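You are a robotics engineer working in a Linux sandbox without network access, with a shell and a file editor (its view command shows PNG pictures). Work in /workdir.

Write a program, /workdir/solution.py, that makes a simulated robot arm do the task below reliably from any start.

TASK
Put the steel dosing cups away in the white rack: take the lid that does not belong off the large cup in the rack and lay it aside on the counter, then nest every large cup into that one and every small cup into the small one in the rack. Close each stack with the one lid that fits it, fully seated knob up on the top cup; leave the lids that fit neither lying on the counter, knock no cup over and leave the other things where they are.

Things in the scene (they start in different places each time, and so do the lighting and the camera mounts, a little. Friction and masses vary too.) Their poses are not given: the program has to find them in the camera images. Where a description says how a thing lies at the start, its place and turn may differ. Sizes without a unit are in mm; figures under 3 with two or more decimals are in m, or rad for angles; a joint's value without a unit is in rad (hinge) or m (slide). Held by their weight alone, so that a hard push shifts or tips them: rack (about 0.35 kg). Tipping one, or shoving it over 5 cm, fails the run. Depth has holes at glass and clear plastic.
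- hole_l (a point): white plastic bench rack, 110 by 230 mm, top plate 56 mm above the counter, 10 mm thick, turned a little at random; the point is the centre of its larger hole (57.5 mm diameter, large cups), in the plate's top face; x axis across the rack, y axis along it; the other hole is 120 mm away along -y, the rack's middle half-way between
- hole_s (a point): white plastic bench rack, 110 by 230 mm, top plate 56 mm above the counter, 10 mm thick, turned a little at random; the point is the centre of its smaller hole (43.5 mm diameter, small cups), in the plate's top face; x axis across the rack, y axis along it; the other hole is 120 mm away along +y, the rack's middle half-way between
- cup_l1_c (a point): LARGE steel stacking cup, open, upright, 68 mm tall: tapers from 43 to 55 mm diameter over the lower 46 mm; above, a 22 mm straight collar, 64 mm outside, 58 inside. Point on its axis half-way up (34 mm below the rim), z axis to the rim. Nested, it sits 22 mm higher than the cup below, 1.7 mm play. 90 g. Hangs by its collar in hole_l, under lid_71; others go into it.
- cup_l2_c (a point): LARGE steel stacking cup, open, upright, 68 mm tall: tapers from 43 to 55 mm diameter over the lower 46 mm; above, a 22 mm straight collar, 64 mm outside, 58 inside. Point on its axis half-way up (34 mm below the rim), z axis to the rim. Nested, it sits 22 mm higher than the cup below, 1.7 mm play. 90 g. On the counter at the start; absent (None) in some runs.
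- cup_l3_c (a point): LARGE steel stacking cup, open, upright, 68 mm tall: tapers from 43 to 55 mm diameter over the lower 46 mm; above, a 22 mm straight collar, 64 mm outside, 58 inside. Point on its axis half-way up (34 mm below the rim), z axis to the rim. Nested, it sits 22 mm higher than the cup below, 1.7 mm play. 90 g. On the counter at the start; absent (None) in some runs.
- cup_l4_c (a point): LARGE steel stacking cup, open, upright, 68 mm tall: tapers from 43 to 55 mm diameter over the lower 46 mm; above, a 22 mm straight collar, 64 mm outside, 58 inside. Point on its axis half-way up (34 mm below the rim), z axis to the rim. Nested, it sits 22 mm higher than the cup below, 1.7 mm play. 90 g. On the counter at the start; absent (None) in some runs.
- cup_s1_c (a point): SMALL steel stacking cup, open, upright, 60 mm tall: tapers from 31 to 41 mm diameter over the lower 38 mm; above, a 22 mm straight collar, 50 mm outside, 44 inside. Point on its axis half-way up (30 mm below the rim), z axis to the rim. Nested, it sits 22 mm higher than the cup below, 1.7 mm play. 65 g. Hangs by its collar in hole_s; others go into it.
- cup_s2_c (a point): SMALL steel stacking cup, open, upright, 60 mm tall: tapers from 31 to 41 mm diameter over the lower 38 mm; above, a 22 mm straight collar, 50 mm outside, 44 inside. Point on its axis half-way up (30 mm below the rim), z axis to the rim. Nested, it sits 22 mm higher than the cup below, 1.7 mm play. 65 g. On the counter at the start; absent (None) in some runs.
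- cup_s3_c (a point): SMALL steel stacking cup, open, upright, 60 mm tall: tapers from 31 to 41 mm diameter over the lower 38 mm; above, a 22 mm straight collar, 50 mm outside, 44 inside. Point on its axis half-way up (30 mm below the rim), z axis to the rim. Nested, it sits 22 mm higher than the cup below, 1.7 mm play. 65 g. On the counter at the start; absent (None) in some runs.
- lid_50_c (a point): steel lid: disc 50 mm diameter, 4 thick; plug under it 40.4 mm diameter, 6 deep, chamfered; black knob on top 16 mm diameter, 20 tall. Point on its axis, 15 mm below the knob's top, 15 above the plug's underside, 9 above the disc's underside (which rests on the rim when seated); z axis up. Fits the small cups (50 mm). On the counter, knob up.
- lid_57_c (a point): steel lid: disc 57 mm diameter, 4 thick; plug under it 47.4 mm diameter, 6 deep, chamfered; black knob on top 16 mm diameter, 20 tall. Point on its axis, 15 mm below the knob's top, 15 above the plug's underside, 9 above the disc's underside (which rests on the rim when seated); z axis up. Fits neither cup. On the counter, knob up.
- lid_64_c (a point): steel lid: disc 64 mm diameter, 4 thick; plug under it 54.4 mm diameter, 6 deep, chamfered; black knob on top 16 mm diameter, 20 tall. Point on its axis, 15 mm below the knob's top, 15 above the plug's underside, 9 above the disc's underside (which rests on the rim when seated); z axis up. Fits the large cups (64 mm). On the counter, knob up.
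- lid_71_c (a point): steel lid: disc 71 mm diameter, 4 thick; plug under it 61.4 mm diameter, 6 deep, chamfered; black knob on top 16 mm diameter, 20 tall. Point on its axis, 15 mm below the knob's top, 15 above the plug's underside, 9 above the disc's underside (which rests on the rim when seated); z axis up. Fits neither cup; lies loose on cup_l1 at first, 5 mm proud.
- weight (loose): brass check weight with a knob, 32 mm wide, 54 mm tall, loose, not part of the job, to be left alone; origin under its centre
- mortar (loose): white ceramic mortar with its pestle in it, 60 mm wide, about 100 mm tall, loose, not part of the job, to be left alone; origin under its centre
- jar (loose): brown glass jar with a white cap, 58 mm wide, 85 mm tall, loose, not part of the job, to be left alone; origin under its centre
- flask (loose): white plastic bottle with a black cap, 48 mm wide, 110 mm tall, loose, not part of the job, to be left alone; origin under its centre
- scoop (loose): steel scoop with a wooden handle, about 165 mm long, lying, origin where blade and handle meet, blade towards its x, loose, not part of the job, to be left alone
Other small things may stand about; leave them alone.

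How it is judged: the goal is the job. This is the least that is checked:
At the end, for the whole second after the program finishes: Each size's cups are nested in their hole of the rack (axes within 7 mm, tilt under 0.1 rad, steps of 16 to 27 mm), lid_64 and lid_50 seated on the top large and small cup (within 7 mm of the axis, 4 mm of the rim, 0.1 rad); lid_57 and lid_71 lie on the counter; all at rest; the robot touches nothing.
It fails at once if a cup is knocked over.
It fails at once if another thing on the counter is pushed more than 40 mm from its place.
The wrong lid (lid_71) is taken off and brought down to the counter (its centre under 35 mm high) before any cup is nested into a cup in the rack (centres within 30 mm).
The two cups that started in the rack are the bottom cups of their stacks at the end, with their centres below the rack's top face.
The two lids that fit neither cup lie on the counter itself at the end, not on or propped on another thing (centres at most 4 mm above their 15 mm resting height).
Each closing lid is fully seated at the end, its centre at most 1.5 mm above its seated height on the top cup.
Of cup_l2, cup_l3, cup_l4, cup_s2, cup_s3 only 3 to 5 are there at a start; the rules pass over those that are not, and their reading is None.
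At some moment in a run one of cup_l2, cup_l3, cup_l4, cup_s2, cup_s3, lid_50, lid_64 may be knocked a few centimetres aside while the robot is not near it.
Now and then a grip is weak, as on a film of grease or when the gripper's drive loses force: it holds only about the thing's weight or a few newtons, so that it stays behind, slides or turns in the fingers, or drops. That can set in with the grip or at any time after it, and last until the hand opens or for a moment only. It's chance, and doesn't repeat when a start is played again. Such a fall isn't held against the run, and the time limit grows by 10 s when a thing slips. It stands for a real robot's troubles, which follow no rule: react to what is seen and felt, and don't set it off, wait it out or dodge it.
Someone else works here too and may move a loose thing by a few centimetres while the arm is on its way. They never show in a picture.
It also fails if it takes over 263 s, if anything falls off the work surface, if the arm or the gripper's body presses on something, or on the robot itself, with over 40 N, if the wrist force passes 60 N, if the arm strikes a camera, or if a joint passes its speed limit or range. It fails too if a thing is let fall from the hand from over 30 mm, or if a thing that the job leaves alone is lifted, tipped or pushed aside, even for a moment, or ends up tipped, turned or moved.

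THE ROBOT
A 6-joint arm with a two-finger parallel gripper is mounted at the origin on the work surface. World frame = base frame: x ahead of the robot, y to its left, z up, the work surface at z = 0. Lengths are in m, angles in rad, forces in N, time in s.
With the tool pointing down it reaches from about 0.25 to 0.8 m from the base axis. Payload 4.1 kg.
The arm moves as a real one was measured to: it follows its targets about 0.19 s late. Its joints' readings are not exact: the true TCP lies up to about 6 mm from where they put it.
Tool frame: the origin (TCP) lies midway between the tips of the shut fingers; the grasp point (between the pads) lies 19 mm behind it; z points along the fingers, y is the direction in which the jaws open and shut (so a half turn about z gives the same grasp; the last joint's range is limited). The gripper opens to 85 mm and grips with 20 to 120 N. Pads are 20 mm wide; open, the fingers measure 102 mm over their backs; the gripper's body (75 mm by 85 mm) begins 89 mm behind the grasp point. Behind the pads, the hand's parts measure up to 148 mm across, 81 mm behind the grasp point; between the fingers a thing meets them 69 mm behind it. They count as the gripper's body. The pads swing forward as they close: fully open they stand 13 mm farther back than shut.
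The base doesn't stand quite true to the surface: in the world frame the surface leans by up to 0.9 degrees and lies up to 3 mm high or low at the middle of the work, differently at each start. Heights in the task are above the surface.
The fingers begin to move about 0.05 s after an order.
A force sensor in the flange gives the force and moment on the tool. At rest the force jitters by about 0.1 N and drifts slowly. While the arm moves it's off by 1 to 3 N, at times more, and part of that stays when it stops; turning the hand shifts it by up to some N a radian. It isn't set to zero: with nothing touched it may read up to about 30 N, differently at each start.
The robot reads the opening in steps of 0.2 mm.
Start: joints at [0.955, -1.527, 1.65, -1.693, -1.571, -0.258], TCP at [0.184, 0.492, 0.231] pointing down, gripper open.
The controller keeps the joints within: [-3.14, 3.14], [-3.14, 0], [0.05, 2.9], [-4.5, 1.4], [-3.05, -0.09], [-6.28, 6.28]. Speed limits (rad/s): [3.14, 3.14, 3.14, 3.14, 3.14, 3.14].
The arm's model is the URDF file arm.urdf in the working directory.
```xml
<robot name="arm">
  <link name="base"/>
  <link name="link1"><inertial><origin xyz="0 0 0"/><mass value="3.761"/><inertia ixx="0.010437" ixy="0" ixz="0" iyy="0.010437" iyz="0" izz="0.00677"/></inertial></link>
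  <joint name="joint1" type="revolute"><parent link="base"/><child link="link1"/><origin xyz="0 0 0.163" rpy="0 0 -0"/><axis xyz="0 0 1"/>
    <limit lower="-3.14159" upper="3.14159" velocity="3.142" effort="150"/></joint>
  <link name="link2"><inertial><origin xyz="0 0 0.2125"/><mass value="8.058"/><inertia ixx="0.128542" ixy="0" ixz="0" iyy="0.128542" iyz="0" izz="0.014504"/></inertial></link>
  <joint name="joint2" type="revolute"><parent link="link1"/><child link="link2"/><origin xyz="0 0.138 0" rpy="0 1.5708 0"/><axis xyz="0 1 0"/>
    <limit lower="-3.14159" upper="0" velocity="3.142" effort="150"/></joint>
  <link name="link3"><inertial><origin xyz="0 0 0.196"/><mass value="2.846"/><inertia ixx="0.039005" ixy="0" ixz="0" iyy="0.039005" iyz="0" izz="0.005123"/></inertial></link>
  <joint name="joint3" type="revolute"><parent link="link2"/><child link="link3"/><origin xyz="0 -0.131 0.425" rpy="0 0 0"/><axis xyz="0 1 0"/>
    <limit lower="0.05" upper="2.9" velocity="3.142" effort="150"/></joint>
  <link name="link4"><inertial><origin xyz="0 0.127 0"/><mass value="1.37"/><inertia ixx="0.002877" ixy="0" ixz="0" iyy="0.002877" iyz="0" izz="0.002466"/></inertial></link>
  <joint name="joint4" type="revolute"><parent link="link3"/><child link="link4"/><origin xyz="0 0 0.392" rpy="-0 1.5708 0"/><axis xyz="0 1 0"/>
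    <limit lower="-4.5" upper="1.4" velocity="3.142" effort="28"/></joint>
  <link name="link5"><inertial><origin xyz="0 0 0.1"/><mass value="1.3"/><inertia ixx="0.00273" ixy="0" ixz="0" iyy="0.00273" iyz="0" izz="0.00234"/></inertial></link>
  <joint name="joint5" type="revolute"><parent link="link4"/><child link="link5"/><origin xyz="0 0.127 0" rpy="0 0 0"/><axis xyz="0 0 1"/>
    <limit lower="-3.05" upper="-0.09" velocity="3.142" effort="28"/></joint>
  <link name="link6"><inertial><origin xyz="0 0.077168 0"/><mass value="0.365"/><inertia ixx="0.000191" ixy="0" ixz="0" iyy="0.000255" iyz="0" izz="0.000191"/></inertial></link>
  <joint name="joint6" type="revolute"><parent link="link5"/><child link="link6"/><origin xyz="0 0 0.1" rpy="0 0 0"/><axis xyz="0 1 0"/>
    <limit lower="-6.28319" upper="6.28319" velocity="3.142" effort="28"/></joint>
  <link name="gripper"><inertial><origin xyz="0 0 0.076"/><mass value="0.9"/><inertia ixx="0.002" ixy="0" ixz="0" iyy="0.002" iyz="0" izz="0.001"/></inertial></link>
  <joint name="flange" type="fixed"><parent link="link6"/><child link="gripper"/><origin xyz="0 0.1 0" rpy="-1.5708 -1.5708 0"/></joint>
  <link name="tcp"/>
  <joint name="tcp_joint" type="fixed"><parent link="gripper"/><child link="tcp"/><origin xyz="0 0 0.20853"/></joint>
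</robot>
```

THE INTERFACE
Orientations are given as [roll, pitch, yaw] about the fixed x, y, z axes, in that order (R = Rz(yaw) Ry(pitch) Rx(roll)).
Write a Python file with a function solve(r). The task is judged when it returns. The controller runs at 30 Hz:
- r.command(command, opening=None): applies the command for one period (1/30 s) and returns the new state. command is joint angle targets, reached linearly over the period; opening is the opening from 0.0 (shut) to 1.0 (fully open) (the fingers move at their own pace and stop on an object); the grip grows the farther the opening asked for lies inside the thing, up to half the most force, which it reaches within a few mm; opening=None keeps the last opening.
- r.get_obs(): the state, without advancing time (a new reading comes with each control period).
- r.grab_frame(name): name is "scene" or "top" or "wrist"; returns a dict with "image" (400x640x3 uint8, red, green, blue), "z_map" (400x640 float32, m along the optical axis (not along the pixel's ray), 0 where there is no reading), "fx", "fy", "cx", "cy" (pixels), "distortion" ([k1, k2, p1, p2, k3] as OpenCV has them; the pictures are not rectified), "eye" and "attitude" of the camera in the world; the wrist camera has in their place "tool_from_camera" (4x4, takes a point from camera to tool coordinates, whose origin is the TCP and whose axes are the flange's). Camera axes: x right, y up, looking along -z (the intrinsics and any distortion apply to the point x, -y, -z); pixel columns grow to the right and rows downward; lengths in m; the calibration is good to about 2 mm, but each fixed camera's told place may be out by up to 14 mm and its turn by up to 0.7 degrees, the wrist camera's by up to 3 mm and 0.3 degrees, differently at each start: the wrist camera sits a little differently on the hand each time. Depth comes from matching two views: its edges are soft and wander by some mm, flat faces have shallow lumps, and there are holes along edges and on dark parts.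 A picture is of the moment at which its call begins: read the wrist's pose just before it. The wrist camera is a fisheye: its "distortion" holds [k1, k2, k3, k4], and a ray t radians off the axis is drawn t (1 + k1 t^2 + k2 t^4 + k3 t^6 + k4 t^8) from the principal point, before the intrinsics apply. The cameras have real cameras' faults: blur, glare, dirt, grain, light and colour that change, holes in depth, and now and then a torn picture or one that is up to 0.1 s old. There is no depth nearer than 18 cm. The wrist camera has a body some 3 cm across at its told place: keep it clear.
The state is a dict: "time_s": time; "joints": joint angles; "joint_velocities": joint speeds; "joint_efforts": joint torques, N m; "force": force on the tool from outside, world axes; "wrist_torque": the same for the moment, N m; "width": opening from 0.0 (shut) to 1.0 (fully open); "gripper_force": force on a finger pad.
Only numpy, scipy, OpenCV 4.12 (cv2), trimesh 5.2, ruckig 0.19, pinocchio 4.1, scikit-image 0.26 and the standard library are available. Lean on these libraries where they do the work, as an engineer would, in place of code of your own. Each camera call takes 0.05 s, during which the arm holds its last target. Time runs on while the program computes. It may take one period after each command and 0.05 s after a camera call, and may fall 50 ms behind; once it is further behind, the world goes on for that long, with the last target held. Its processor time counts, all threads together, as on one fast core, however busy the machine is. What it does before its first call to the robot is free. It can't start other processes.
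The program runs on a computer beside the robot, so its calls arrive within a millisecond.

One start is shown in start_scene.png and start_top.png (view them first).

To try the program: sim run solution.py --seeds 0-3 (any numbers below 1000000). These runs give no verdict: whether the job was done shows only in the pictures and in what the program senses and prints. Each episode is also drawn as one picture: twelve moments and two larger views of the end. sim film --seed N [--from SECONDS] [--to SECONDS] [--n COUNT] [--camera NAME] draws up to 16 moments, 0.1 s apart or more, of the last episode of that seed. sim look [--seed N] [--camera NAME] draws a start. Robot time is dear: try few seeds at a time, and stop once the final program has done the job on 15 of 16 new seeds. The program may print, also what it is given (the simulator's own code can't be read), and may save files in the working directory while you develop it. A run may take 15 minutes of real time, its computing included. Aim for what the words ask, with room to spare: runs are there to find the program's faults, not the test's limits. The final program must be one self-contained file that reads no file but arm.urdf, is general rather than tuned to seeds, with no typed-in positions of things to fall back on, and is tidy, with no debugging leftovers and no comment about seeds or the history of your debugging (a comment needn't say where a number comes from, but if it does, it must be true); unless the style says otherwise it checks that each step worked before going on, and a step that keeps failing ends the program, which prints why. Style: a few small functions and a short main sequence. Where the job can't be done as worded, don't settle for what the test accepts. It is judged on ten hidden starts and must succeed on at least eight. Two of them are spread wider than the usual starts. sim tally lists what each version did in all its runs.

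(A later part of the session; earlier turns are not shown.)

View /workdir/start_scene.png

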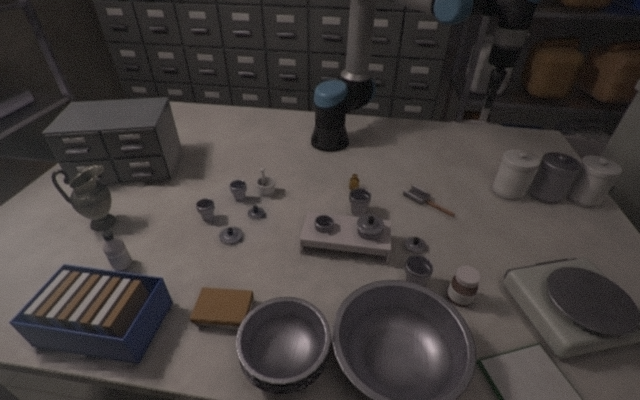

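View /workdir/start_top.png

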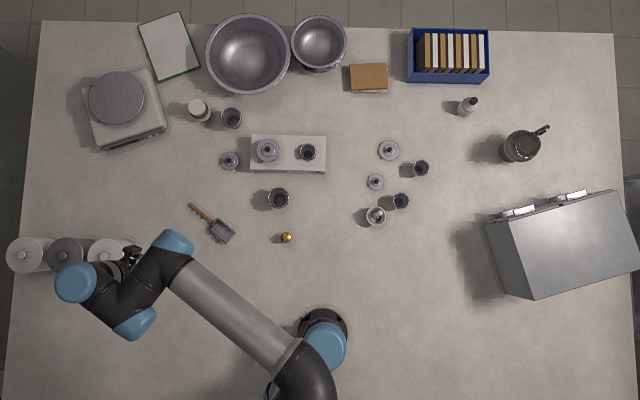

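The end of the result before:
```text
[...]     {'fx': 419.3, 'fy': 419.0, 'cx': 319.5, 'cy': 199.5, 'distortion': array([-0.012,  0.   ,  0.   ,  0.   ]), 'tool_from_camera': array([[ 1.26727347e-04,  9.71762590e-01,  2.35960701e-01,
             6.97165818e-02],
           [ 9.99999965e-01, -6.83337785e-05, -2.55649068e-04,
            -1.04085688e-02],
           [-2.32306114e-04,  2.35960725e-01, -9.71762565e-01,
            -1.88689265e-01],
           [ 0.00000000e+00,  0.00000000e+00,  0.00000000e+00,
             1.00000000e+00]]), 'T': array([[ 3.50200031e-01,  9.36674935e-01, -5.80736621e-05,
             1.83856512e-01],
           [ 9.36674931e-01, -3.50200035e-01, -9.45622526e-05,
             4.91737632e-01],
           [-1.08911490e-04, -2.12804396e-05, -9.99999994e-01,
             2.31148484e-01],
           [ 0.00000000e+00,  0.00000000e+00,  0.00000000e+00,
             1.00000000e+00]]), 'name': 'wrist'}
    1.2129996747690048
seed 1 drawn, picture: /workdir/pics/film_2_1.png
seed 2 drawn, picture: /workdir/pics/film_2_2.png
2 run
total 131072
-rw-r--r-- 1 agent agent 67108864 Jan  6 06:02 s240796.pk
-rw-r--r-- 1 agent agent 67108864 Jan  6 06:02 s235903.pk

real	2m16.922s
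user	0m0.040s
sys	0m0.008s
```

```bash
cd /workdir; cat > rec.py <<'E'
import pickle,numpy as np,cv2
for s,n in((1,'s240796'),(2,'s235903')):
    u=pickle._Unpickler(open(f'd/{n}.pk','rb'))
    try:u.load()
    except Exception as e: print(e)
    fr=[v for v in u.memo.values() if isinstance(v,dict) and 'image' in v and 'o' in v]
    print(len(fr)); pickle.dump(fr,open(f'd/sv{s}.pk','wb'))
E
python3 rec.py; rm d/s2*.pk; cat > v.py <<'E'
import pickle,numpy as np,cv2
from scipy.spatial.transform import Rotation as Ro
def pose(f):
    if 'eye' in f:
        T=np.eye(4);T[:3,:3]=Ro.from_euler('xyz',f['attitude']).as_matrix();T[:3,3]=f['eye']
    else: T=f['T']@f['tool_from_camera']
    return T@np.diag([1,-1,-1,1.])
def cloud(f):
    K=np.array([[f['fx'],0,f['cx']],[0,f['fy'],f['cy']],[0,0,1]])
    uv=np.mgrid[:400,:640][::-1].reshape(2,-1).T.astype(float)[:,None].copy()
    n=(cv2 if 'eye' in f else cv2.fisheye).undistortPoints(uv,K,np.array(f['distortion'])).reshape(400,640,2)
    T=pose(f); return (np.dstack([n,np.ones((400,640))])*f['z_map'][...,None])@T[:3,:3].T+T[:3,3]
def hm(f):
    h=cv2.applyColorMap(np.clip((cloud(f)[...,2]+.015)/.115*255,0,255).astype('u1'),cv2.COLORMAP_TURBO);h[f['z_map']==0]=0;return h
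E
python3 -c "
from v import *
fr=pickle.load(open('d/sv1.pk','rb'))
cv2.imwrite('m.png',np.vstack([np.hstack([fr[i]['image'][...,::-1],hm(fr[i])]) for i in (0,4,13,23)]))
cv2.imwrite('m2.png',np.vstack([np.hstack([fr[i]['image'][...,::-1],hm(fr[i])]) for i in (19,27,29,33)]))
"
```

View /workdir/m.png

View /workdir/m2.png

```text

37

37
```

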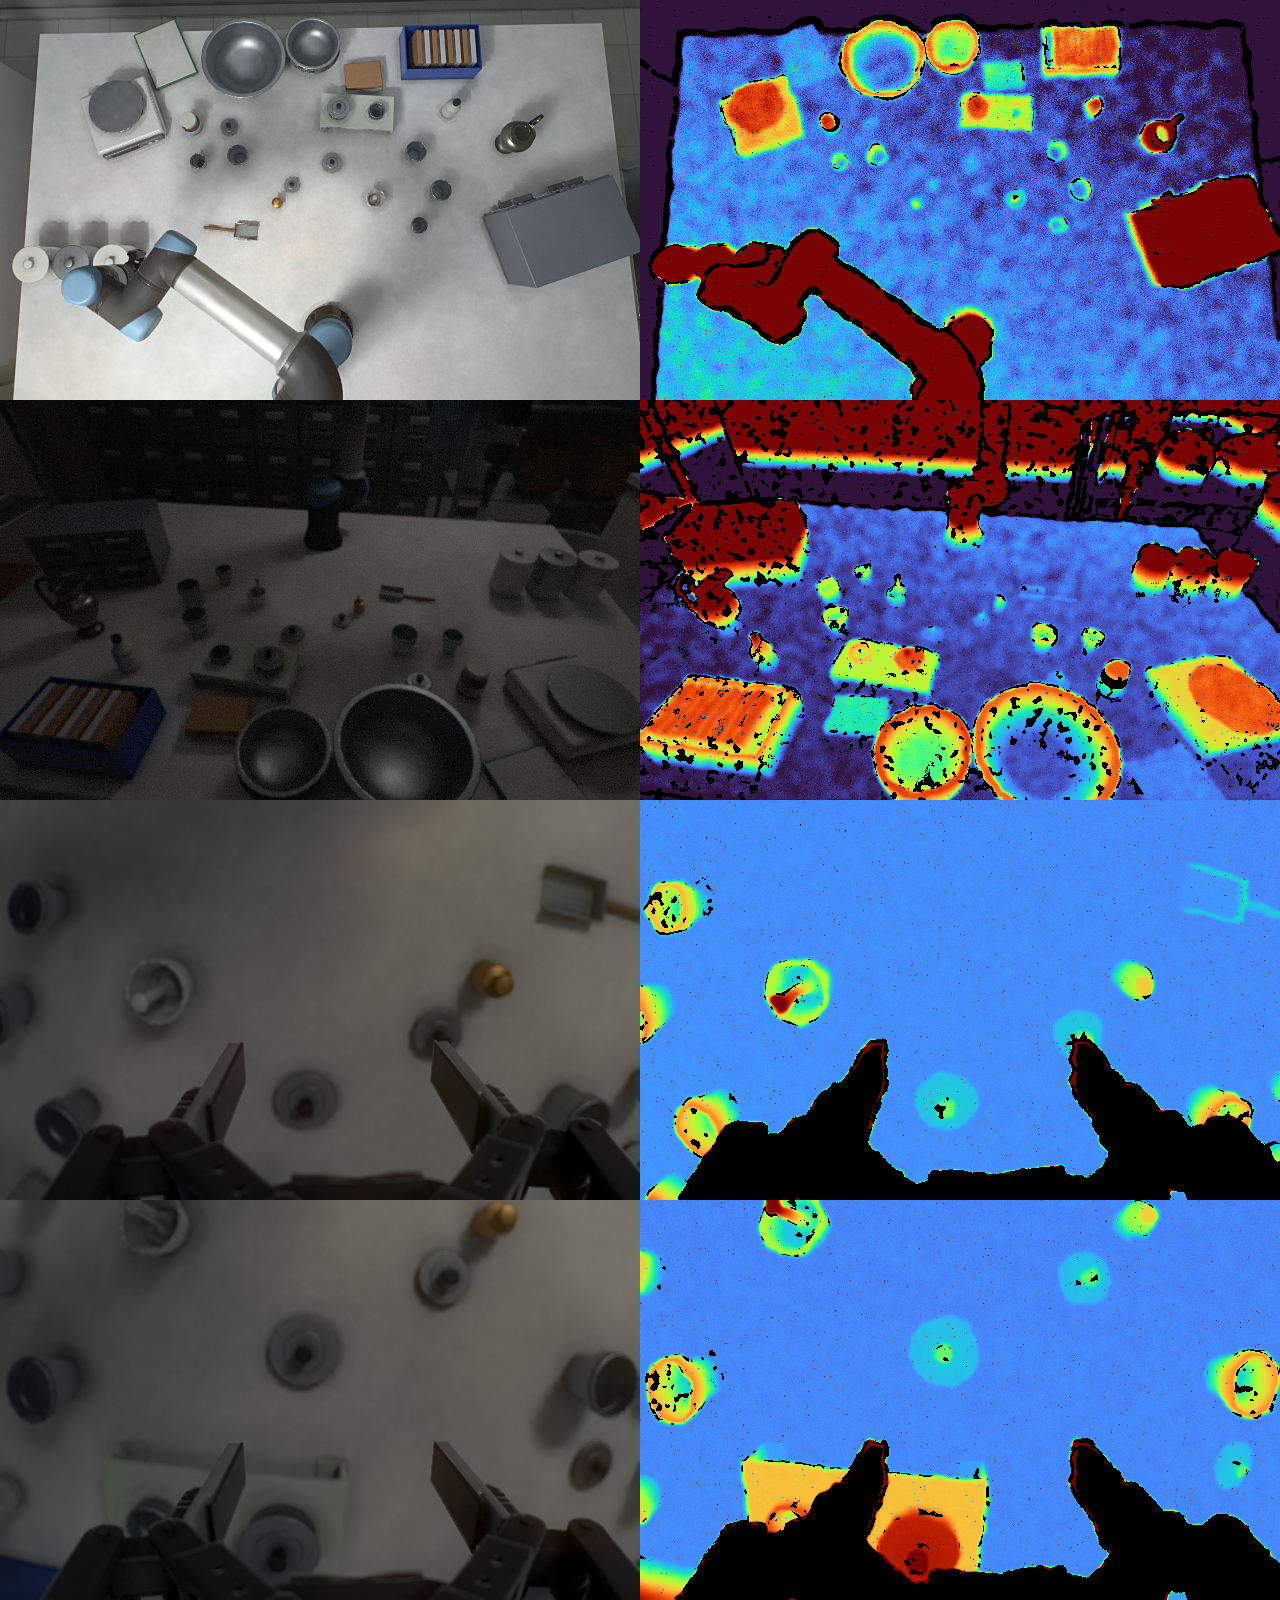

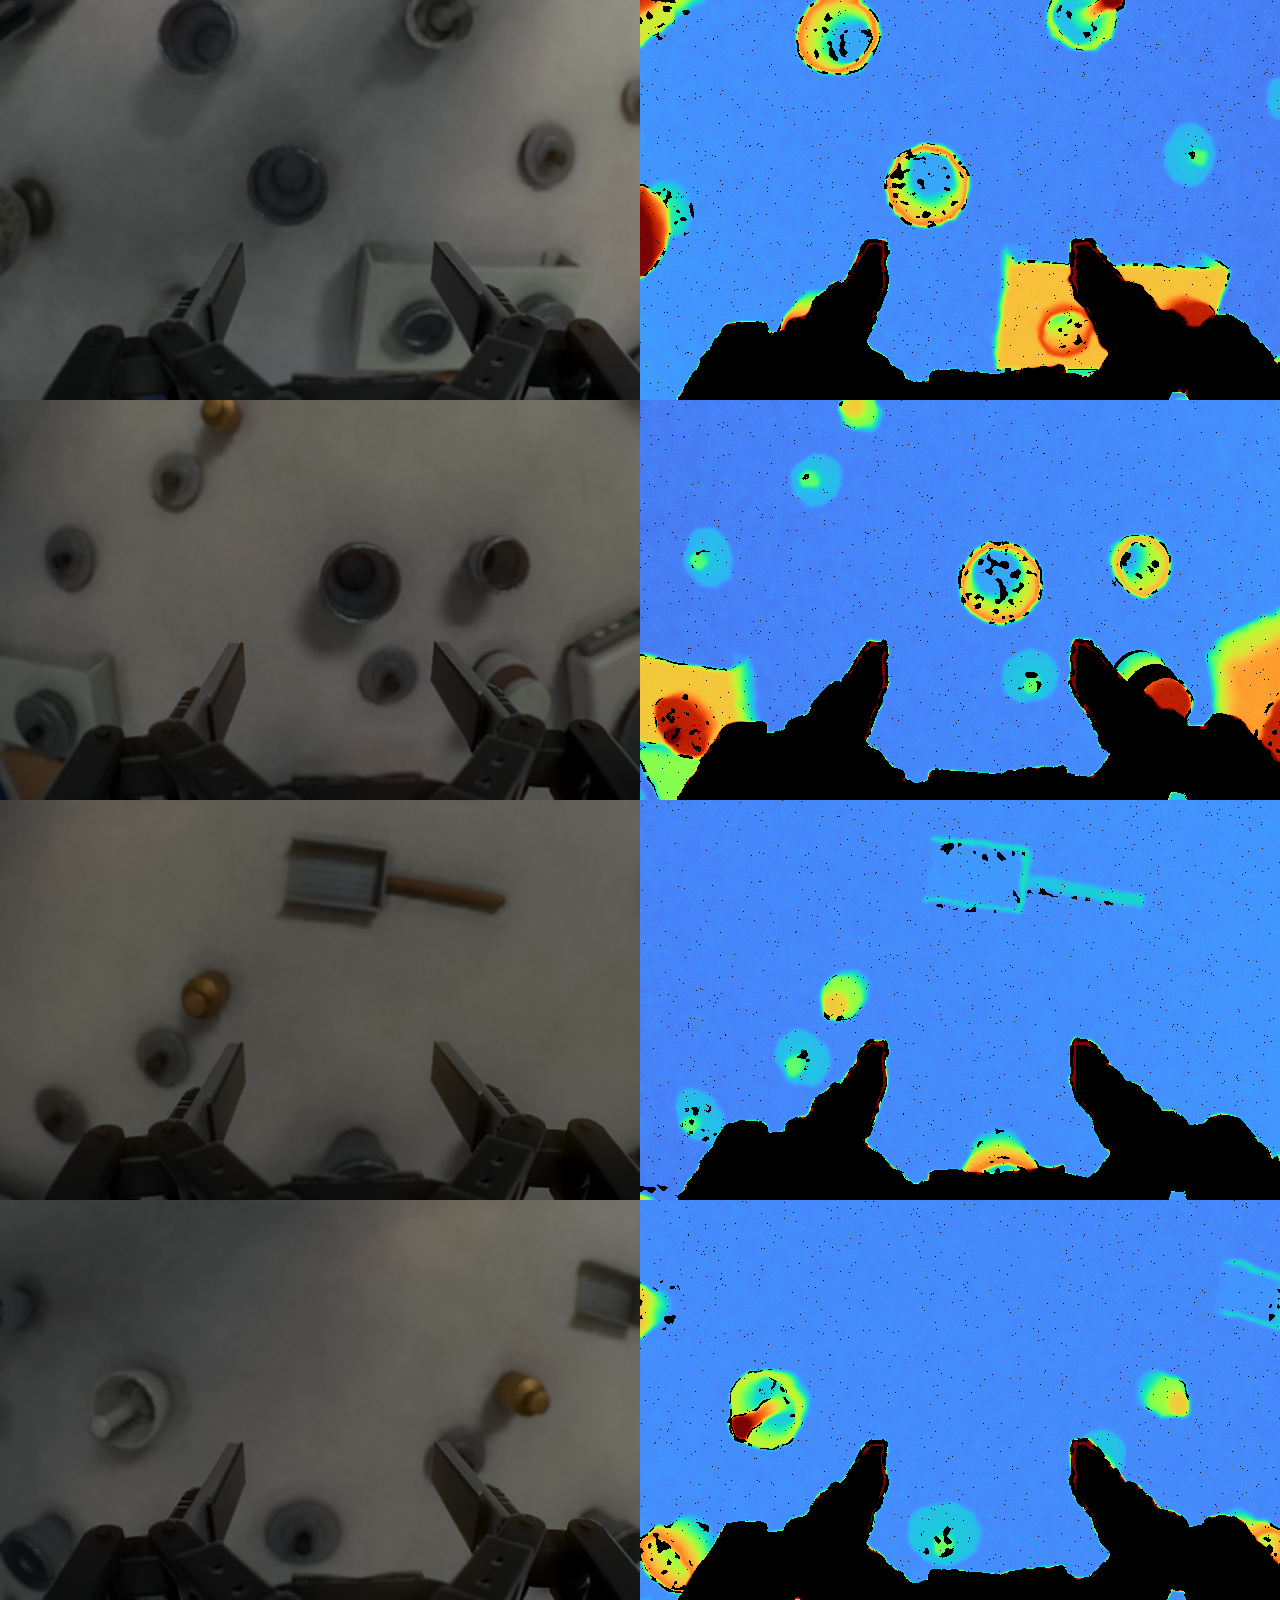

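```bash
cd /workdir; cat > t1.py <<'E'
from v import *
import warnings; warnings.simplefilter('ignore')
out=[]
for s in (1,2):
    fr=pickle.load(open(f'd/sv{s}.pk','rb')); maps=[]
    for f in fr[9:29:2]:
        P=cloud(f)[f['z_map']>.21]; A=np.c_[P[:,:2],np.ones(len(P))]; c=np.zeros(3)
        for tol in(.02,.008,.003,.002):
            m=abs(P[:,2]-A@c)<tol; c=np.linalg.lstsq(A[m],P[m,2],rcond=None)[0]
        h=P[:,2]-A@c; print(f['T'][:3,3].round(4),c.round(4),(c@[*f['T'][:2,3],1]).round(4),h[m].std().round(5),abs(f['o']['joint_velocities']).max().round(3),f['o']['force'].round(1))
        ij=((P[:,:2]-[.15,-.55])/.002).astype(int); ok=(ij>=0).all(1)&(ij<[350,550]).all(1)
        M=np.full((350,550),-1.);np.maximum.at(M,tuple(ij[ok].T),h[ok]);M[M==-1]=np.nan;maps.append(M)
    M=np.nanmedian(maps,0); im=cv2.applyColorMap(np.clip((np.nan_to_num(M)+.015)/.115*255,0,255).astype('u1'),cv2.COLORMAP_TURBO);im[np.isnan(M)]=0
    out.append(cv2.resize(im[::-1,::-1],None,fx=2,fy=2,interpolation=0))
cv2.imwrite('m.png',np.vstack(out))
fr=pickle.load(open(f'd/sv1.pk','rb'))
cv2.imwrite('m2.png',cv2.resize(np.vstack([np.hstack([hm(fr[i])[120:310,300:540],cv2.convertScaleAbs(fr[i]['image'][120:310,300:540,::-1],alpha=2)]) for i in(27,28)]),None,fx=3,fy=3,interpolation=0))
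E
python3 t1.py
```

View /workdir/m.png

View /workdir/m2.png

```text
[0.4  0.25 0.2 ] [-0.0007  0.0054  0.0047] 0.0058 0.0008 0.01 [ 0.8  1.  -4.3]
[0.4   0.125 0.2  ] [0.001  0.0023 0.0049] 0.0056 0.00079 0.001 [ 1.   1.  -3.3]
[0.4 0.  0.2] [ 0.0018 -0.0013  0.0048] 0.0056 0.0008 0.002 [ 1.7  0.7 -3.6]
[ 0.4   -0.125  0.2  ] [ 0.0015 -0.0048  0.0046] 0.0058 0.00079 0.002 [ 0.9  0.6 -3.5]
[ 0.4  -0.25  0.2 ] [ 0.0006 -0.0073  0.0041] 0.0062 0.00079 0.002 [ 1.2  0.1 -3.7]
[ 0.5499 -0.25    0.2   ] [ 0.0018 -0.0052  0.0027] 0.005 0.00079 0.002 [ 0.4 -0.4 -4.2]
[ 0.55  -0.125  0.2  ] [ 0.002  -0.0031  0.0032] 0.0047 0.00079 0.001 [ 1.5  0.1 -3.5]
[ 0.55 -0.    0.2 ] [ 0.0019 -0.0003  0.0034] 0.0045 0.00079 0.002 [ 0.7 -0.3 -4. ]
[0.55  0.125 0.2  ] [0.0013 0.0024 0.0035] 0.0045 0.00079 0.003 [ 0.5 -0.  -3.2]
[0.55 0.25 0.2 ] [0.0002 0.0047 0.0033] 0.0046 0.00079 0.001 [ 1.4 -0.7 -3.6]
[0.4  0.25 0.2 ] [ 0.0132  0.02   -0.0051] 0.0051 0.0008 0.009 [ -2.2  -0.1 -11.7]
[0.4   0.125 0.2  ] [ 0.0147  0.017  -0.0044] 0.0036 0.0008 0.003 [ -2.2  -0.5 -12.4]
[0.4 0.  0.2] [ 0.0156  0.0133 -0.004 ] 0.0022 0.0008 0.002 [ -1.9   0.1 -12.1]
[ 0.4   -0.125  0.2  ] [ 0.0153  0.0099 -0.0039] 0.001 0.00079 0.001 [ -1.6  -0.7 -13. ]
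[ 0.4  -0.25  0.2 ] [ 0.0143  0.0073 -0.0039] 0.0 0.00079 0.001 [ -1.9  -0.4 -13.2]
[ 0.5499 -0.25    0.2   ] [ 0.0156  0.0094 -0.0051] 0.0011 0.0008 0.001 [ -1.6  -0.9 -12. ]
[ 0.55  -0.125  0.2  ] [ 0.0159  0.0117 -0.0051] 0.0022 0.0008 0.001 [ -2.1  -1.3 -12.7]
[ 0.55 -0.    0.2 ] [ 0.0158  0.0143 -0.0053] 0.0034 0.00079 0.001 [ -2.3  -0.5 -12.4]
[0.55  0.125 0.2  ] [ 0.015   0.017  -0.0056] 0.0047 0.00079 0.002 [ -1.5  -0.8 -12.7]
[0.55 0.25 0.2 ] [ 0.0139  0.0194 -0.0062] 0.0063 0.00079 0.002 [ -1.3  -0.8 -12.1]
```

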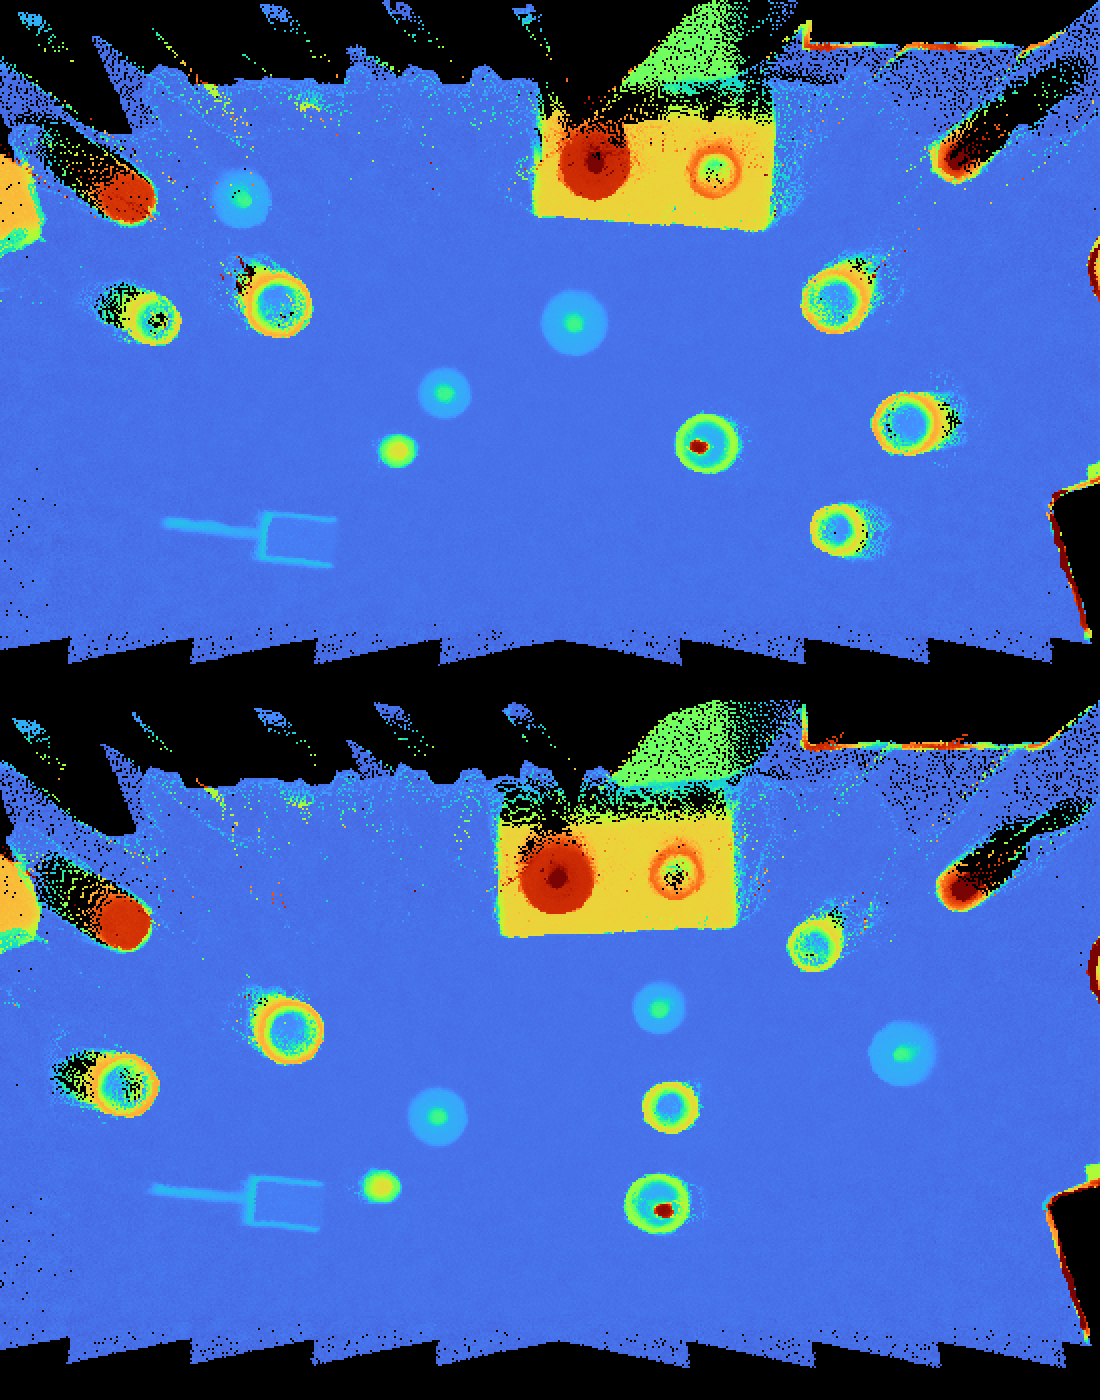

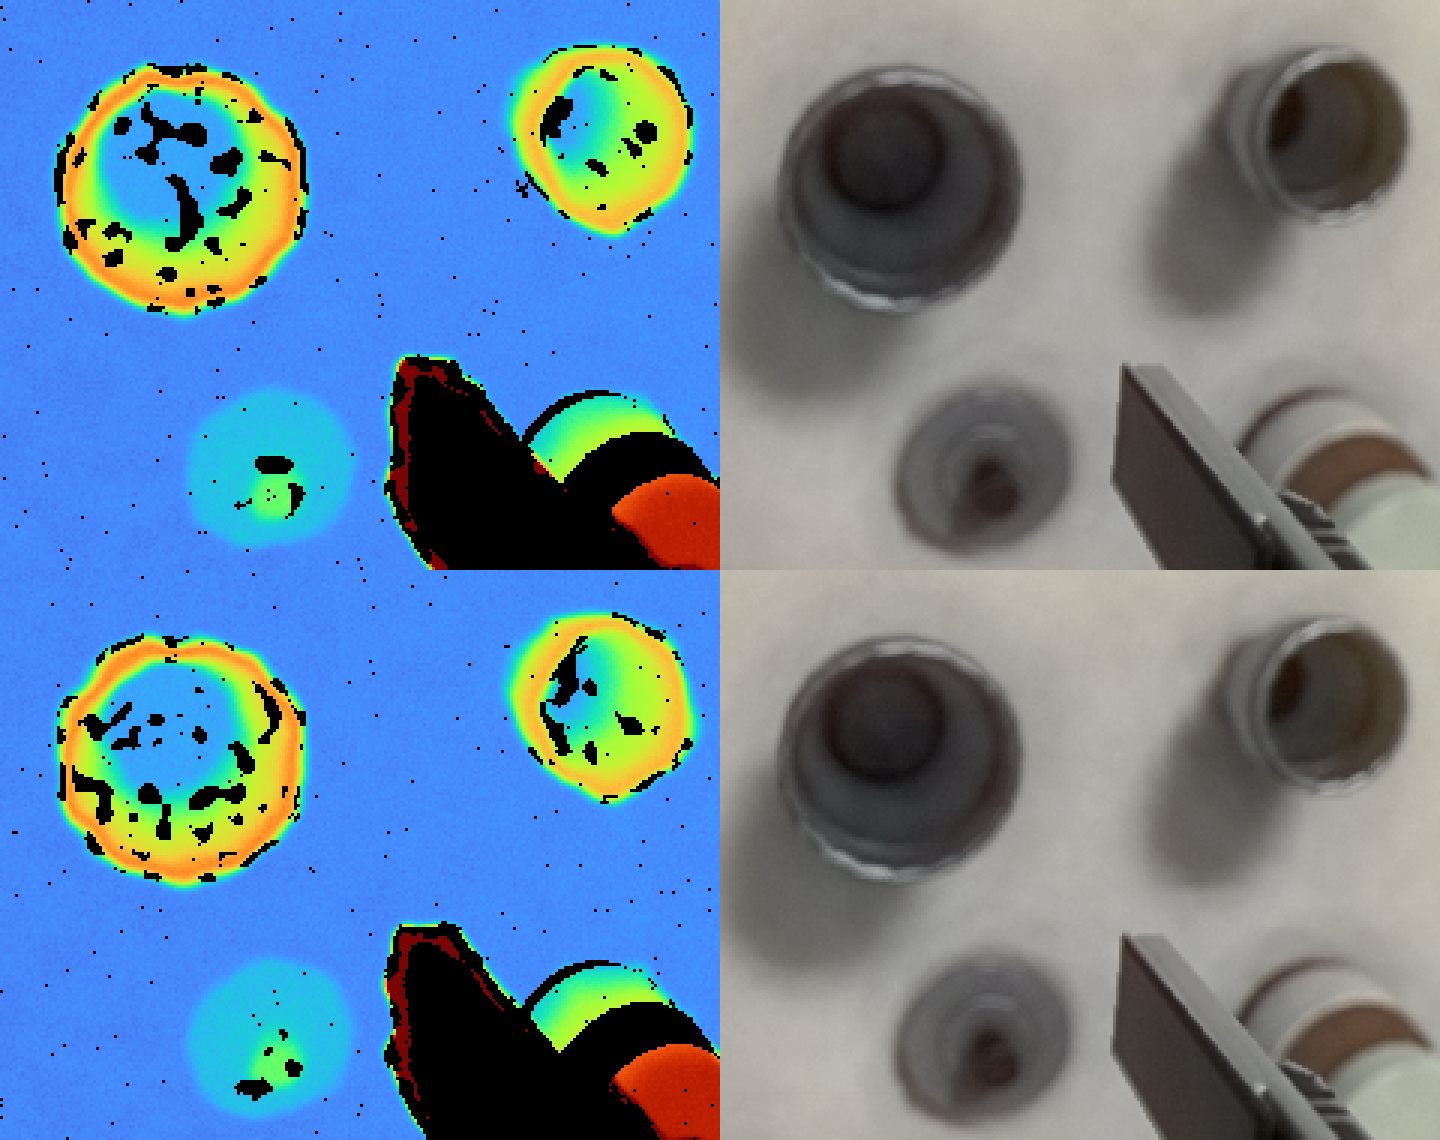

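```bash
cd /workdir; cat > solution.py <<'E'
"""Nest the dosing cups in the rack and close both stacks, guided by the wrist camera's depth.

Places are (x, y, h): a point of the counter and a height above it, in metres.
"""
from collections import namedtuple

import cv2
import numpy as np
import pinocchio as pin
from scipy import ndimage
from scipy.optimize import least_squares

# edge: height of the rim, or of the disc's top face, above the thing's underside
# tip: height of the TCP above the underside when gripping; grip: width between the pads
Kind = namedtuple("Kind", "name is_lid radius edge tip grip")
LARGE = Kind("large cup", False, 0.032, 0.068, 0.047, 0.064)
SMALL = Kind("small cup", False, 0.025, 0.060, 0.041, 0.050)
LID = {d: Kind(f"lid {d}", True, d / 2000, 0.010, 0.014, 0.016) for d in (50, 57, 64, 71)}
RACK_RIM, STEP, PLUG, PROUD, HOLE_GAP = 0.078, 0.022, 0.006, 0.005, 0.120
STROKE, RATE = 0.085, 30
HIGH = 0.23  # TCP height for overviews
CELL, CORNER, SHAPE = 0.002, np.array([0.10, -0.60]), (380, 600)
GRID = CORNER + CELL * (np.indices(SHAPE).transpose(1, 2, 0) + 0.5)


class StepFailed(Exception):
    pass


def norm(v):
    return np.linalg.norm(v, axis=-1)


def hand_axes(yaw):
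    """The tool's x and y axes, as columns, seen from above."""
    return np.array([[np.cos(yaw), np.sin(yaw)], [np.sin(yaw), -np.cos(yaw)]])


def fit_plane(points, plane, tolerances):
    """Refine z = a x + b y + c on the points within ever smaller distances of it."""
    basis = np.c_[points[:, :2], np.ones(len(points))]
    for tolerance in tolerances:
        near = abs(points[:, 2] - basis @ plane) < tolerance
        if near.sum() < 100:
            raise StepFailed("too little of a flat face is seen")
        plane = np.linalg.lstsq(basis[near], points[near, 2], rcond=None)[0]
    return plane


class Robot:
    """The arm with its tool square to the counter, and what it has seen of the counter."""

    def __init__(self, r):
        self.r = r
        self.model = pin.buildModelFromUrdf("arm.urdf")
        self.data, self.tcp = self.model.createData(), self.model.getFrameId("tcp")
        self.q = np.array(r.get_obs()["joints"])
        self.plane = np.zeros(3)
        self.map = np.full(SHAPE, np.nan)
        frame = r.grab_frame("wrist")
        self.mount = frame["tool_from_camera"] @ np.diag([1, -1, -1, 1])
        lens = np.array([[frame["fx"], 0, frame["cx"]], [0, frame["fy"], frame["cy"]], [0, 0, 1]])
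        pixels = np.indices(frame["z_map"].shape, float)[::-1].reshape(2, -1).T[:, None].copy()
        rays = cv2.fisheye.undistortPoints(pixels, lens, frame["distortion"])[:, 0]
        self.rays = np.c_[rays, np.ones(len(rays))].reshape(*frame["z_map"].shape, 3)

    def pose(self, q=None):
        q = np.array(self.r.get_obs()["joints"]) if q is None else q
        pin.framesForwardKinematics(self.model, self.data, q)
        return self.data.oMf[self.tcp].homogeneous.copy()

    def from_world(self, points):
        h = (points[..., 2] - points[..., :2] @ self.plane[:2] - self.plane[2])[..., None]
        return np.concatenate([points[..., :2] + h * self.plane[:2], h], axis=-1)

    def where(self, q=None):
        """The TCP's x, y, h and yaw, as measured or at joint angles q."""
        pose = self.pose(q)
        return np.r_[self.from_world(pose[:3, 3]), np.arctan2(pose[1, 0], pose[0, 0])]

    def joints_for(self, goal):
        up = np.r_[-self.plane[:2], 1]
        position = np.r_[goal[:2], self.plane @ [*goal[:2], 1]] + goal[2] * up
        rotation = pin.exp3(np.cross([0, 0, 1], up)) @ pin.rpy.rpyToMatrix(np.pi, 0, goal[3])
        q = self.q
        for _ in range(50):
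            pose = self.pose(q)
            error = np.r_[position - pose[:3, 3], pin.log3(rotation @ pose[:3, :3].T)]
            if norm(error) < 1e-6:
                return q
            jacobian = pin.computeFrameJacobian(self.model, self.data, q, self.tcp, pin.LOCAL_WORLD_ALIGNED)
            step = np.linalg.solve(jacobian, error)
            q = q + step * min(1, 0.3 / norm(step))
            q = np.clip(q, self.model.lowerPositionLimit + 0.05, self.model.upperPositionLimit - 0.05)
        raise StepFailed(f"{goal[:3].round(3)} is out of reach")

    def hold(self, seconds, width=None):
        """Stay put, optionally setting the opening; returns the mean force at the end."""
        opening = None if width is None else min(1, width / STROKE)
        forces = [self.r.command(self.q, opening)["force"] for _ in range(round(seconds * RATE))]
        return np.mean(forces[-4:], axis=0)

    def move(self, xy=None, h=None, yaw=None, settle=0.4):
        """Move smoothly along a straight line; what is not given stays as it is."""
        start = self.where(self.q)
        goal = np.r_[start[:2] if xy is None else xy, start[2] if h is None else h, start[3] if yaw is None else yaw]
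        swing = abs(self.joints_for(goal) - self.q).max()
        count = int(RATE * max(0.3, 2.4 * np.sqrt(norm((goal - start)[:3])), 1.1 * swing))
        for s in np.arange(1, count + 1) / count:
            self.q = self.joints_for(start + (goal - start) * s**3 * (10 - 15 * s + 6 * s * s))
            self.r.command(self.q)
        if settle:
            self.hold(settle)

    def lower(self, h, speed):
        """Go down to h; stop early and return True if the tool meets something."""
        rest = self.hold(0.15)[2]
        goal = self.where(self.q)
        for level in np.r_[np.arange(goal[2], h, -speed / RATE), [h] * 10]:
            goal[2] = level
            self.q = self.joints_for(goal)
            if self.r.command(self.q)["force"][2] - rest > 4:
                goal[2] = self.where()[2]
                self.q = self.joints_for(goal)
                self.hold(0.35)
                return True
        return False

    def holds(self, kind):
        state = self.r.get_obs()
        return abs(state["width"] * STROKE - kind.grip) < 0.003

    def look(self):
        """Depth points from the wrist camera; also refreshes the counter's plane and the map."""
        camera = self.pose() @ self.mount
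        shots = np.array([self.r.grab_frame("wrist")["z_map"] for _ in range(3)])
        depth = median_of(np.where(shots > 0, shots, np.nan))
        smeared = np.hypot(*np.gradient(depth)) > 0.012 * depth
        good = np.isfinite(depth) & ~smeared
        points = (self.rays[good] * depth[good, None]) @ camera[:3, :3].T + camera[:3, 3]
        self.plane = fit_plane(points[::15], self.plane, (0.02, 0.008, 0.004, 0.002, 0.002))
        points = self.from_world(points)
        return points[points[:, 2] < self.where()[2]]

    def look_at(self, xy, h, yaw):
        """Look with the camera straight above xy and the TCP at height h."""
        self.move(xy - hand_axes(yaw) @ self.mount[:2, 3], h, yaw, settle=0.5)
        return self.look()


def median_of(layers):
    """Median of the readings in each cell of a pile of arrays; NaN where there is none."""
    ordered, count = np.sort(layers, axis=0), np.isfinite(layers).sum(axis=0)
    return np.take_along_axis(ordered, np.array([(count - 1) // 2, count // 2]), axis=0).mean(axis=0)


def height_map(points):
    cells = np.floor((points[:, :2] - CORNER) / CELL).astype(int)
    inside = ((cells >= 0) & (cells < SHAPE)).all(axis=1)
    heights = np.full(SHAPE, np.nan)
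    np.fmax.at(heights, tuple(cells[inside].T), points[inside, 2])
    return heights


def match(heights, kind, base):
    """Score each cell, up to 1, as the axis of such a thing with its underside at height base."""
    r = CELL * np.hypot(*np.mgrid[-22:23, -22:23])
    rise = heights - base - kind.edge

    def share(mask, inner, outer):
        ring = np.float32((r >= inner) & (r < outer))
        seen = cv2.filter2D(np.float32(np.isfinite(heights)), -1, ring)
        return cv2.filter2D(np.float32(mask), -1, ring) / np.maximum(seen, 0.6 * ring.sum())

    if kind.is_lid:
        disc = abs(rise) < 0.005
        return (share(disc, kind.radius - 0.005, kind.radius) - share(disc, kind.radius + 0.002, kind.radius + 0.006)
                - share(abs(rise) > 0.005, 0.013, 0.020) - share((rise < 0.008) | (rise > 0.028), 0, 0.005))
    rim = abs(rise + 0.003) < 0.007
    return (share(rim, kind.radius - 0.004, kind.radius) - share(rim, kind.radius + 0.004, kind.radius + 0.008)
            - 3 * share(rise > -0.012, 0, kind.radius - 0.010))


def detect(heights, kind, base):
    """The places where such a thing is seen, best first."""
    score = match(heights, kind, base)
    rivals = [match(heights, lid, base) for lid in LID.values() if kind.is_lid and base == 0]
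    best = ndimage.maximum_filter(np.max([score, *rivals], axis=0), 21)
    peaks = (score == best) & (score > 0.5)
    return GRID[peaks][np.argsort(-score[peaks])]


def fit_edge(points, kind, xy, base):
    """Centre and radius of the rim's or disc's outer edge near xy."""
    points = points[abs(points[:, 2] - base - kind.edge - 0.002) < 0.007, :2]
    points = points[norm(points - xy) < kind.radius + 0.006] - xy
    sectors = np.floor(np.arctan2(points[:, 1], points[:, 0]) * 36 / np.pi)
    edge = np.array([max(points[sectors == s], key=lambda p: p @ p) for s in np.unique(sectors)])
    if len(edge) < 45:
        raise StepFailed(f"too little of the {kind.name} is seen")
    fit = least_squares(lambda c: norm(edge - c[:2]) - c[2], [0, 0, kind.radius], loss="cauchy", f_scale=0.0015)
    return xy + fit.x[:2], fit.x[2]


def survey(bot):
    """Map the whole work area."""
    bot.move(h=HIGH, settle=0)
    columns = np.array([0.33, 0.11, -0.11, -0.33])
    stops = [(x, y) for x, side in ((0.38, 1), (0.54, -1), (0.70, 1)) for y in side * columns]
    bot.map = median_of(np.array([height_map(bot.look_at(np.array(xy), HIGH, 0)) for xy in stops]))
E
cat > hook.py <<'E'

import pickle, os, time
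class Spy:
    def __init__(s,r):
        s.r=r; s.log=[]; s.n=0; s.dir='d/r%d'%(abs(r.grab_frame('top')['eye'][0])*1e6); os.makedirs(s.dir,exist_ok=True); print(s.dir)
        for f in os.listdir(s.dir): os.remove(s.dir+'/'+f)
    def get_obs(s): return s.r.get_obs()
    def command(s,q,o=None):
        x=s.r.command(q,o); s.log.append((np.array(q),o,x)); return x
    def grab_frame(s,n):
        o=s.r.get_obs(); f=s.r.grab_frame(n)
        g=dict(f,o=o,image=cv2.imencode('.jpg',f['image'][...,::-1])[1],z_map=(f['z_map']*20000).clip(0,65000).astype('u2'))
        pickle.dump(g,open(f'{s.dir}/{s.n:04d}_{o["time_s"]:.1f}.pk','wb')); s.n+=1; return f
_solve=solve
def solve(r):
    global spy
    spy=Spy(r)
    try: _solve(spy)
    finally: pickle.dump(spy.log,open(spy.dir+'/log','wb'))
E
cat > x1.py <<'E'

def solve(r):
    bot=Robot(r); survey(bot); np.save(spy.dir+'/map.npy',bot.map); print('t',r.get_obs()['time_s'])
    todo=[]
    for k,b in [(LARGE,0),(SMALL,0),*[(l,0) for l in LID.values()],(LID[71],RACK_RIM-PLUG+PROUD),(SMALL,RACK_RIM-SMALL.edge)]:
        d=detect(bot.map,k,b); s=match(bot.map,k,b); pk=np.sort(s[s==ndimage.maximum_filter(s,21)])[::-1][:5]
        print(k.name,b,d.round(3).tolist(),pk.round(2))
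        if len(d) and k not in(LID[57],LID[50]): todo.append((k,b,d[0]))
    for k,b,xy in todo:
        bot.move(h=.2,settle=0); bot.move(xy,settle=0)
        for dz,yaw,off in((.065,0,(0,0)),(.065,0,(-.008,.006)),(.065,0,(0,-.008)),(.065,1.57,(0,0)),(.065,0,(0,0)),(.065,-1.57,(0,0)),(.11,0,(0,0))):
            P=bot.look_at(xy+off,max(b+k.edge,.06)+dz,yaw); c,R=fit_edge(P,k,xy,b)
            m=abs(norm(P[:,:2]-c)-k.radius+(.008 if k.is_lid else .0015))<.0015
            print(k.name,dz,yaw,((c-xy)*1e3).round(2),round(R*2e3,1),((np.percentile(P[m,2],[50,90])-b-k.edge)*1e3).round(1),match(height_map(P),k,b).max().round(2))
E
cat solution.py x1.py hook.py > dev.py; time sim run dev.py --seeds 3-4
```

```text
seed 3: stopped at 55.44 s: the program stopped with an error, or used up its computing time (55.44 s, 2.23 s of it while the program computed)
  peaks (forces smoothed over 0.04 s; joint_speed as a share of its limit): {'wrist_N': 1.19, 'joint_speed': 0.53}; upsets: ['cup_l2 was moved 25 mm at 7.9 s', 'lid_64 knocked at 32.2 s']
  printed:
    Traceback (most recent call last):
      File "/workdir/dev.py", line 242, in solve
        try: _solve(spy)
             ~~~~~~^^^^^
      File "/workdir/dev.py", line 222, in solve
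        P=bot.look_at(xy+off,max(b+k.edge,.06)+dz,yaw); c,R=fit_edge(P,k,xy,b)
                                                            ~~~~~~~~^^^^^^^^^^
      File "/workdir/dev.py", line 200, in fit_edge
        raise StepFailed(f"too little of the {kind.name} is seen")
    program.StepFailed: too little of the lid 64 is seen
    d/r228942
    t 21.15
    large cup 0 [[0.577, -0.339], [0.411, 0.195]] [0.87 0.74 0.42 0.22 0.14]
    small cup 0 [[0.507, 0.103]] [0.81 0.26 0.23 0.23 0.22]
    lid 50 0 [[0.579, 0.173]] [0.98 0.51 0.25 0.18 0.17]
    lid 57 0 [[0.443, -0.389]] [0.97 0.5  0.45 0.34 0.2 ]
    lid 64 0 [[0.473, 0.299]] [0.96 0.46 0.33 0.17 0.14]
    lid 71 0 [] [0.52 0.31 0.28 0.15 0.12]
    lid 71 0.077 [[0.667, 0.055]] [0.86 0.08 0.07 0.05 0.05]
    small cup 0.018000000000000002 [[0.647, -0.065]] [0.97 0.19 0.15 0.14 0.13]
    large cup 0.065 0 [-1.19 -0.82] 60.9 [-3.  -1.9] 0.89
    large cup 0.065 0 [-1.36 -1.1 ] 60.7 [-2.9 -1.9] 0.86
    large cup 0.065 0 [-1.41 -1.34] 60.8 [-3. -2.] 0.87
    large cup 0.065 1.57 [-0.67 -2.01] 60.8 [-3.  -1.9] 0.86
    large cup 0.065 0 [-1.25 -0.84] 60.8 [-3. -2.] 0.88
    large cup 0.065 -1.57 [0.43 0.57] 60.7 [-3.  -1.9] 0.87
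    large cup 0.11 0 [-1.06 -0.95] 61.2 [-4.6 -3.3] 0.89
    small cup 0.065 0 [1.17 0.28] 47.3 [-2.7 -1.7] 0.9
    small cup 0.065 0 [0.73 0.5 ] 46.7 [-2.7 -1.7] 0.88
    small cup 0.065 0 [0.98 0.1 ] 47.5 [-2.9 -1.8] 0.89
    small cup 0.065 1.57 [ 1.64 -1.18] 47.3 [-2.7 -1.7] 0.92
    small cup 0.065 0 [1.28 0.2 ] 47.2 [-2.7 -1.7] 0.92
    small cup 0.065 -1.57 [1.98 1.33] 47.4 [-2.7 -1.8] 0.92
    small cup 0.11 0 [1.46 0.31] 46.7 [-4.3 -3.2] 0.89
seed 4: ran (83.24 s, 3.21 s of it while the program computed)
  peaks (forces smoothed over 0.04 s; joint_speed as a share of its limit): {'wrist_N': 1.16, 'joint_speed': 0.53}
  printed:
    d/r237915
    t 21.0667
    large cup 0 [] [0.44 0.23 0.14 0.14 0.13]
    small cup 0 [[0.553, -0.355], [0.445, 0.113]] [0.9  0.84 0.29 0.19 0.17]
    lid 50 0 [[0.391, -0.247]] [0.98 0.46 0.24 0.19 0.18]
    lid 57 0 [[0.533, 0.145]] [0.97 0.49 0.42 0.31 0.21]
    lid 64 0 [[0.491, -0.241]] [0.98 0.52 0.52 0.52 0.26]
    lid 71 0 [] [0.48 0.31 0.28 0.18 0.15]
    lid 71 0.077 [[0.553, -0.003]] [0.86 0.15 0.05 0.04 0.04]
    small cup 0.018000000000000002 [[0.559, -0.123]] [0.99 0.24 0.16 0.16 0.15]
    small cup 0.065 0 [-1.5   0.26] 46.8 [-2.7 -1.7] 0.91
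    small cup 0.065 0 [-1.67 -0.07] 47.1 [-2.8 -1.9] 0.92
    small cup 0.065 0 [-1.68  0.27] 47.1 [-2.9 -2. ] 0.93
    small cup 0.065 1.57 [-1.54 -0.09] 46.8 [-2.7 -1.8] 0.95
    small cup 0.065 0 [-1.47  0.18] 46.9 [-2.8 -1.8] 0.91
    small cup 0.065 -1.57 [-0.8   1.05] 46.9 [-2.8 -1.8] 0.83
    small cup 0.11 0 [-1.26  0.02] 46.7 [-4.4 -3.4] 0.87
    lid 64 0.065 0 [-2.28  0.62] 63.8 [0.1 0.8] 0.99
    lid 64 0.065 0 [-2.28  0.16] 63.9 [0.1 0.7] 1.0
    lid 64 0.065 0 [-2.36  0.63] 63.9 [-0.   0.6] 0.97
    lid 64 0.065 1.57 [-1.9   0.07] 63.9 [0.1 0.7] 0.99
    lid 64 0.065 0 [-2.27  0.5 ] 64.0 [0.1 0.8] 0.99
    lid 64 0.065 -1.57 [-1.47  1.18] 63.8 [0.1 0.8] 0.98
    lid 64 0.11 0 [-1.88  0.4 ] 63.7 [0.  0.7] 0.99
    lid 71 0.065 0 [-0.49 -0.76] 68.4 [-0.2  0.8] 0.97
    lid 71 0.065 0 [-0.32 -0.38] 68.0 [-0.2  0.8] 0.97
    lid 71 0.065 0 [-0.5  -0.27] 68.5 [-0.2  0.9] 0.99
    lid 71 0.065 1.57 [-0.25 -1.6 ] 68.3 [-0.2  0.8] 1.0
    lid 71 0.065 0 [-0.46 -0.51] 68.5 [-0.2  0.8] 1.0
    lid 71 0.065 -1.57 [0.04 0.72] 68.3 [-0.2  0.8] 0.99
    lid 71 0.11 0 [-0.4 -0.3] 68.1 [-0.1  0.9] 0.97
    small cup 0.065 0 [-0.35 -1.27] 48.1 [-2.2 -1.2] 0.94
    small cup 0.065 0 [-0.4  -1.48] 48.1 [-2.2 -1.2] 0.91
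    small cup 0.065 0 [-0.49 -1.19] 48.2 [-2.2 -1.3] 0.92
    small cup 0.065 1.57 [-0.26 -1.91] 48.0 [-2.2 -1.2] 0.96
    small cup 0.065 0 [-0.42 -1.18] 48.2 [-2.2 -1.2] 0.89
    small cup 0.065 -1.57 [-0.01 -0.44] 48.0 [-2.2 -1.3] 0.93
    small cup 0.11 0 [-0.25 -1.38] 48.5 [-3.5 -2.3] 0.92
seed 3 drawn, picture: /workdir/pics/film_4_3.png
seed 4 drawn, picture: /workdir/pics/film_4_4.png
2 run

real	5m29.057s
user	0m0.037s
sys	0m0.009s
```

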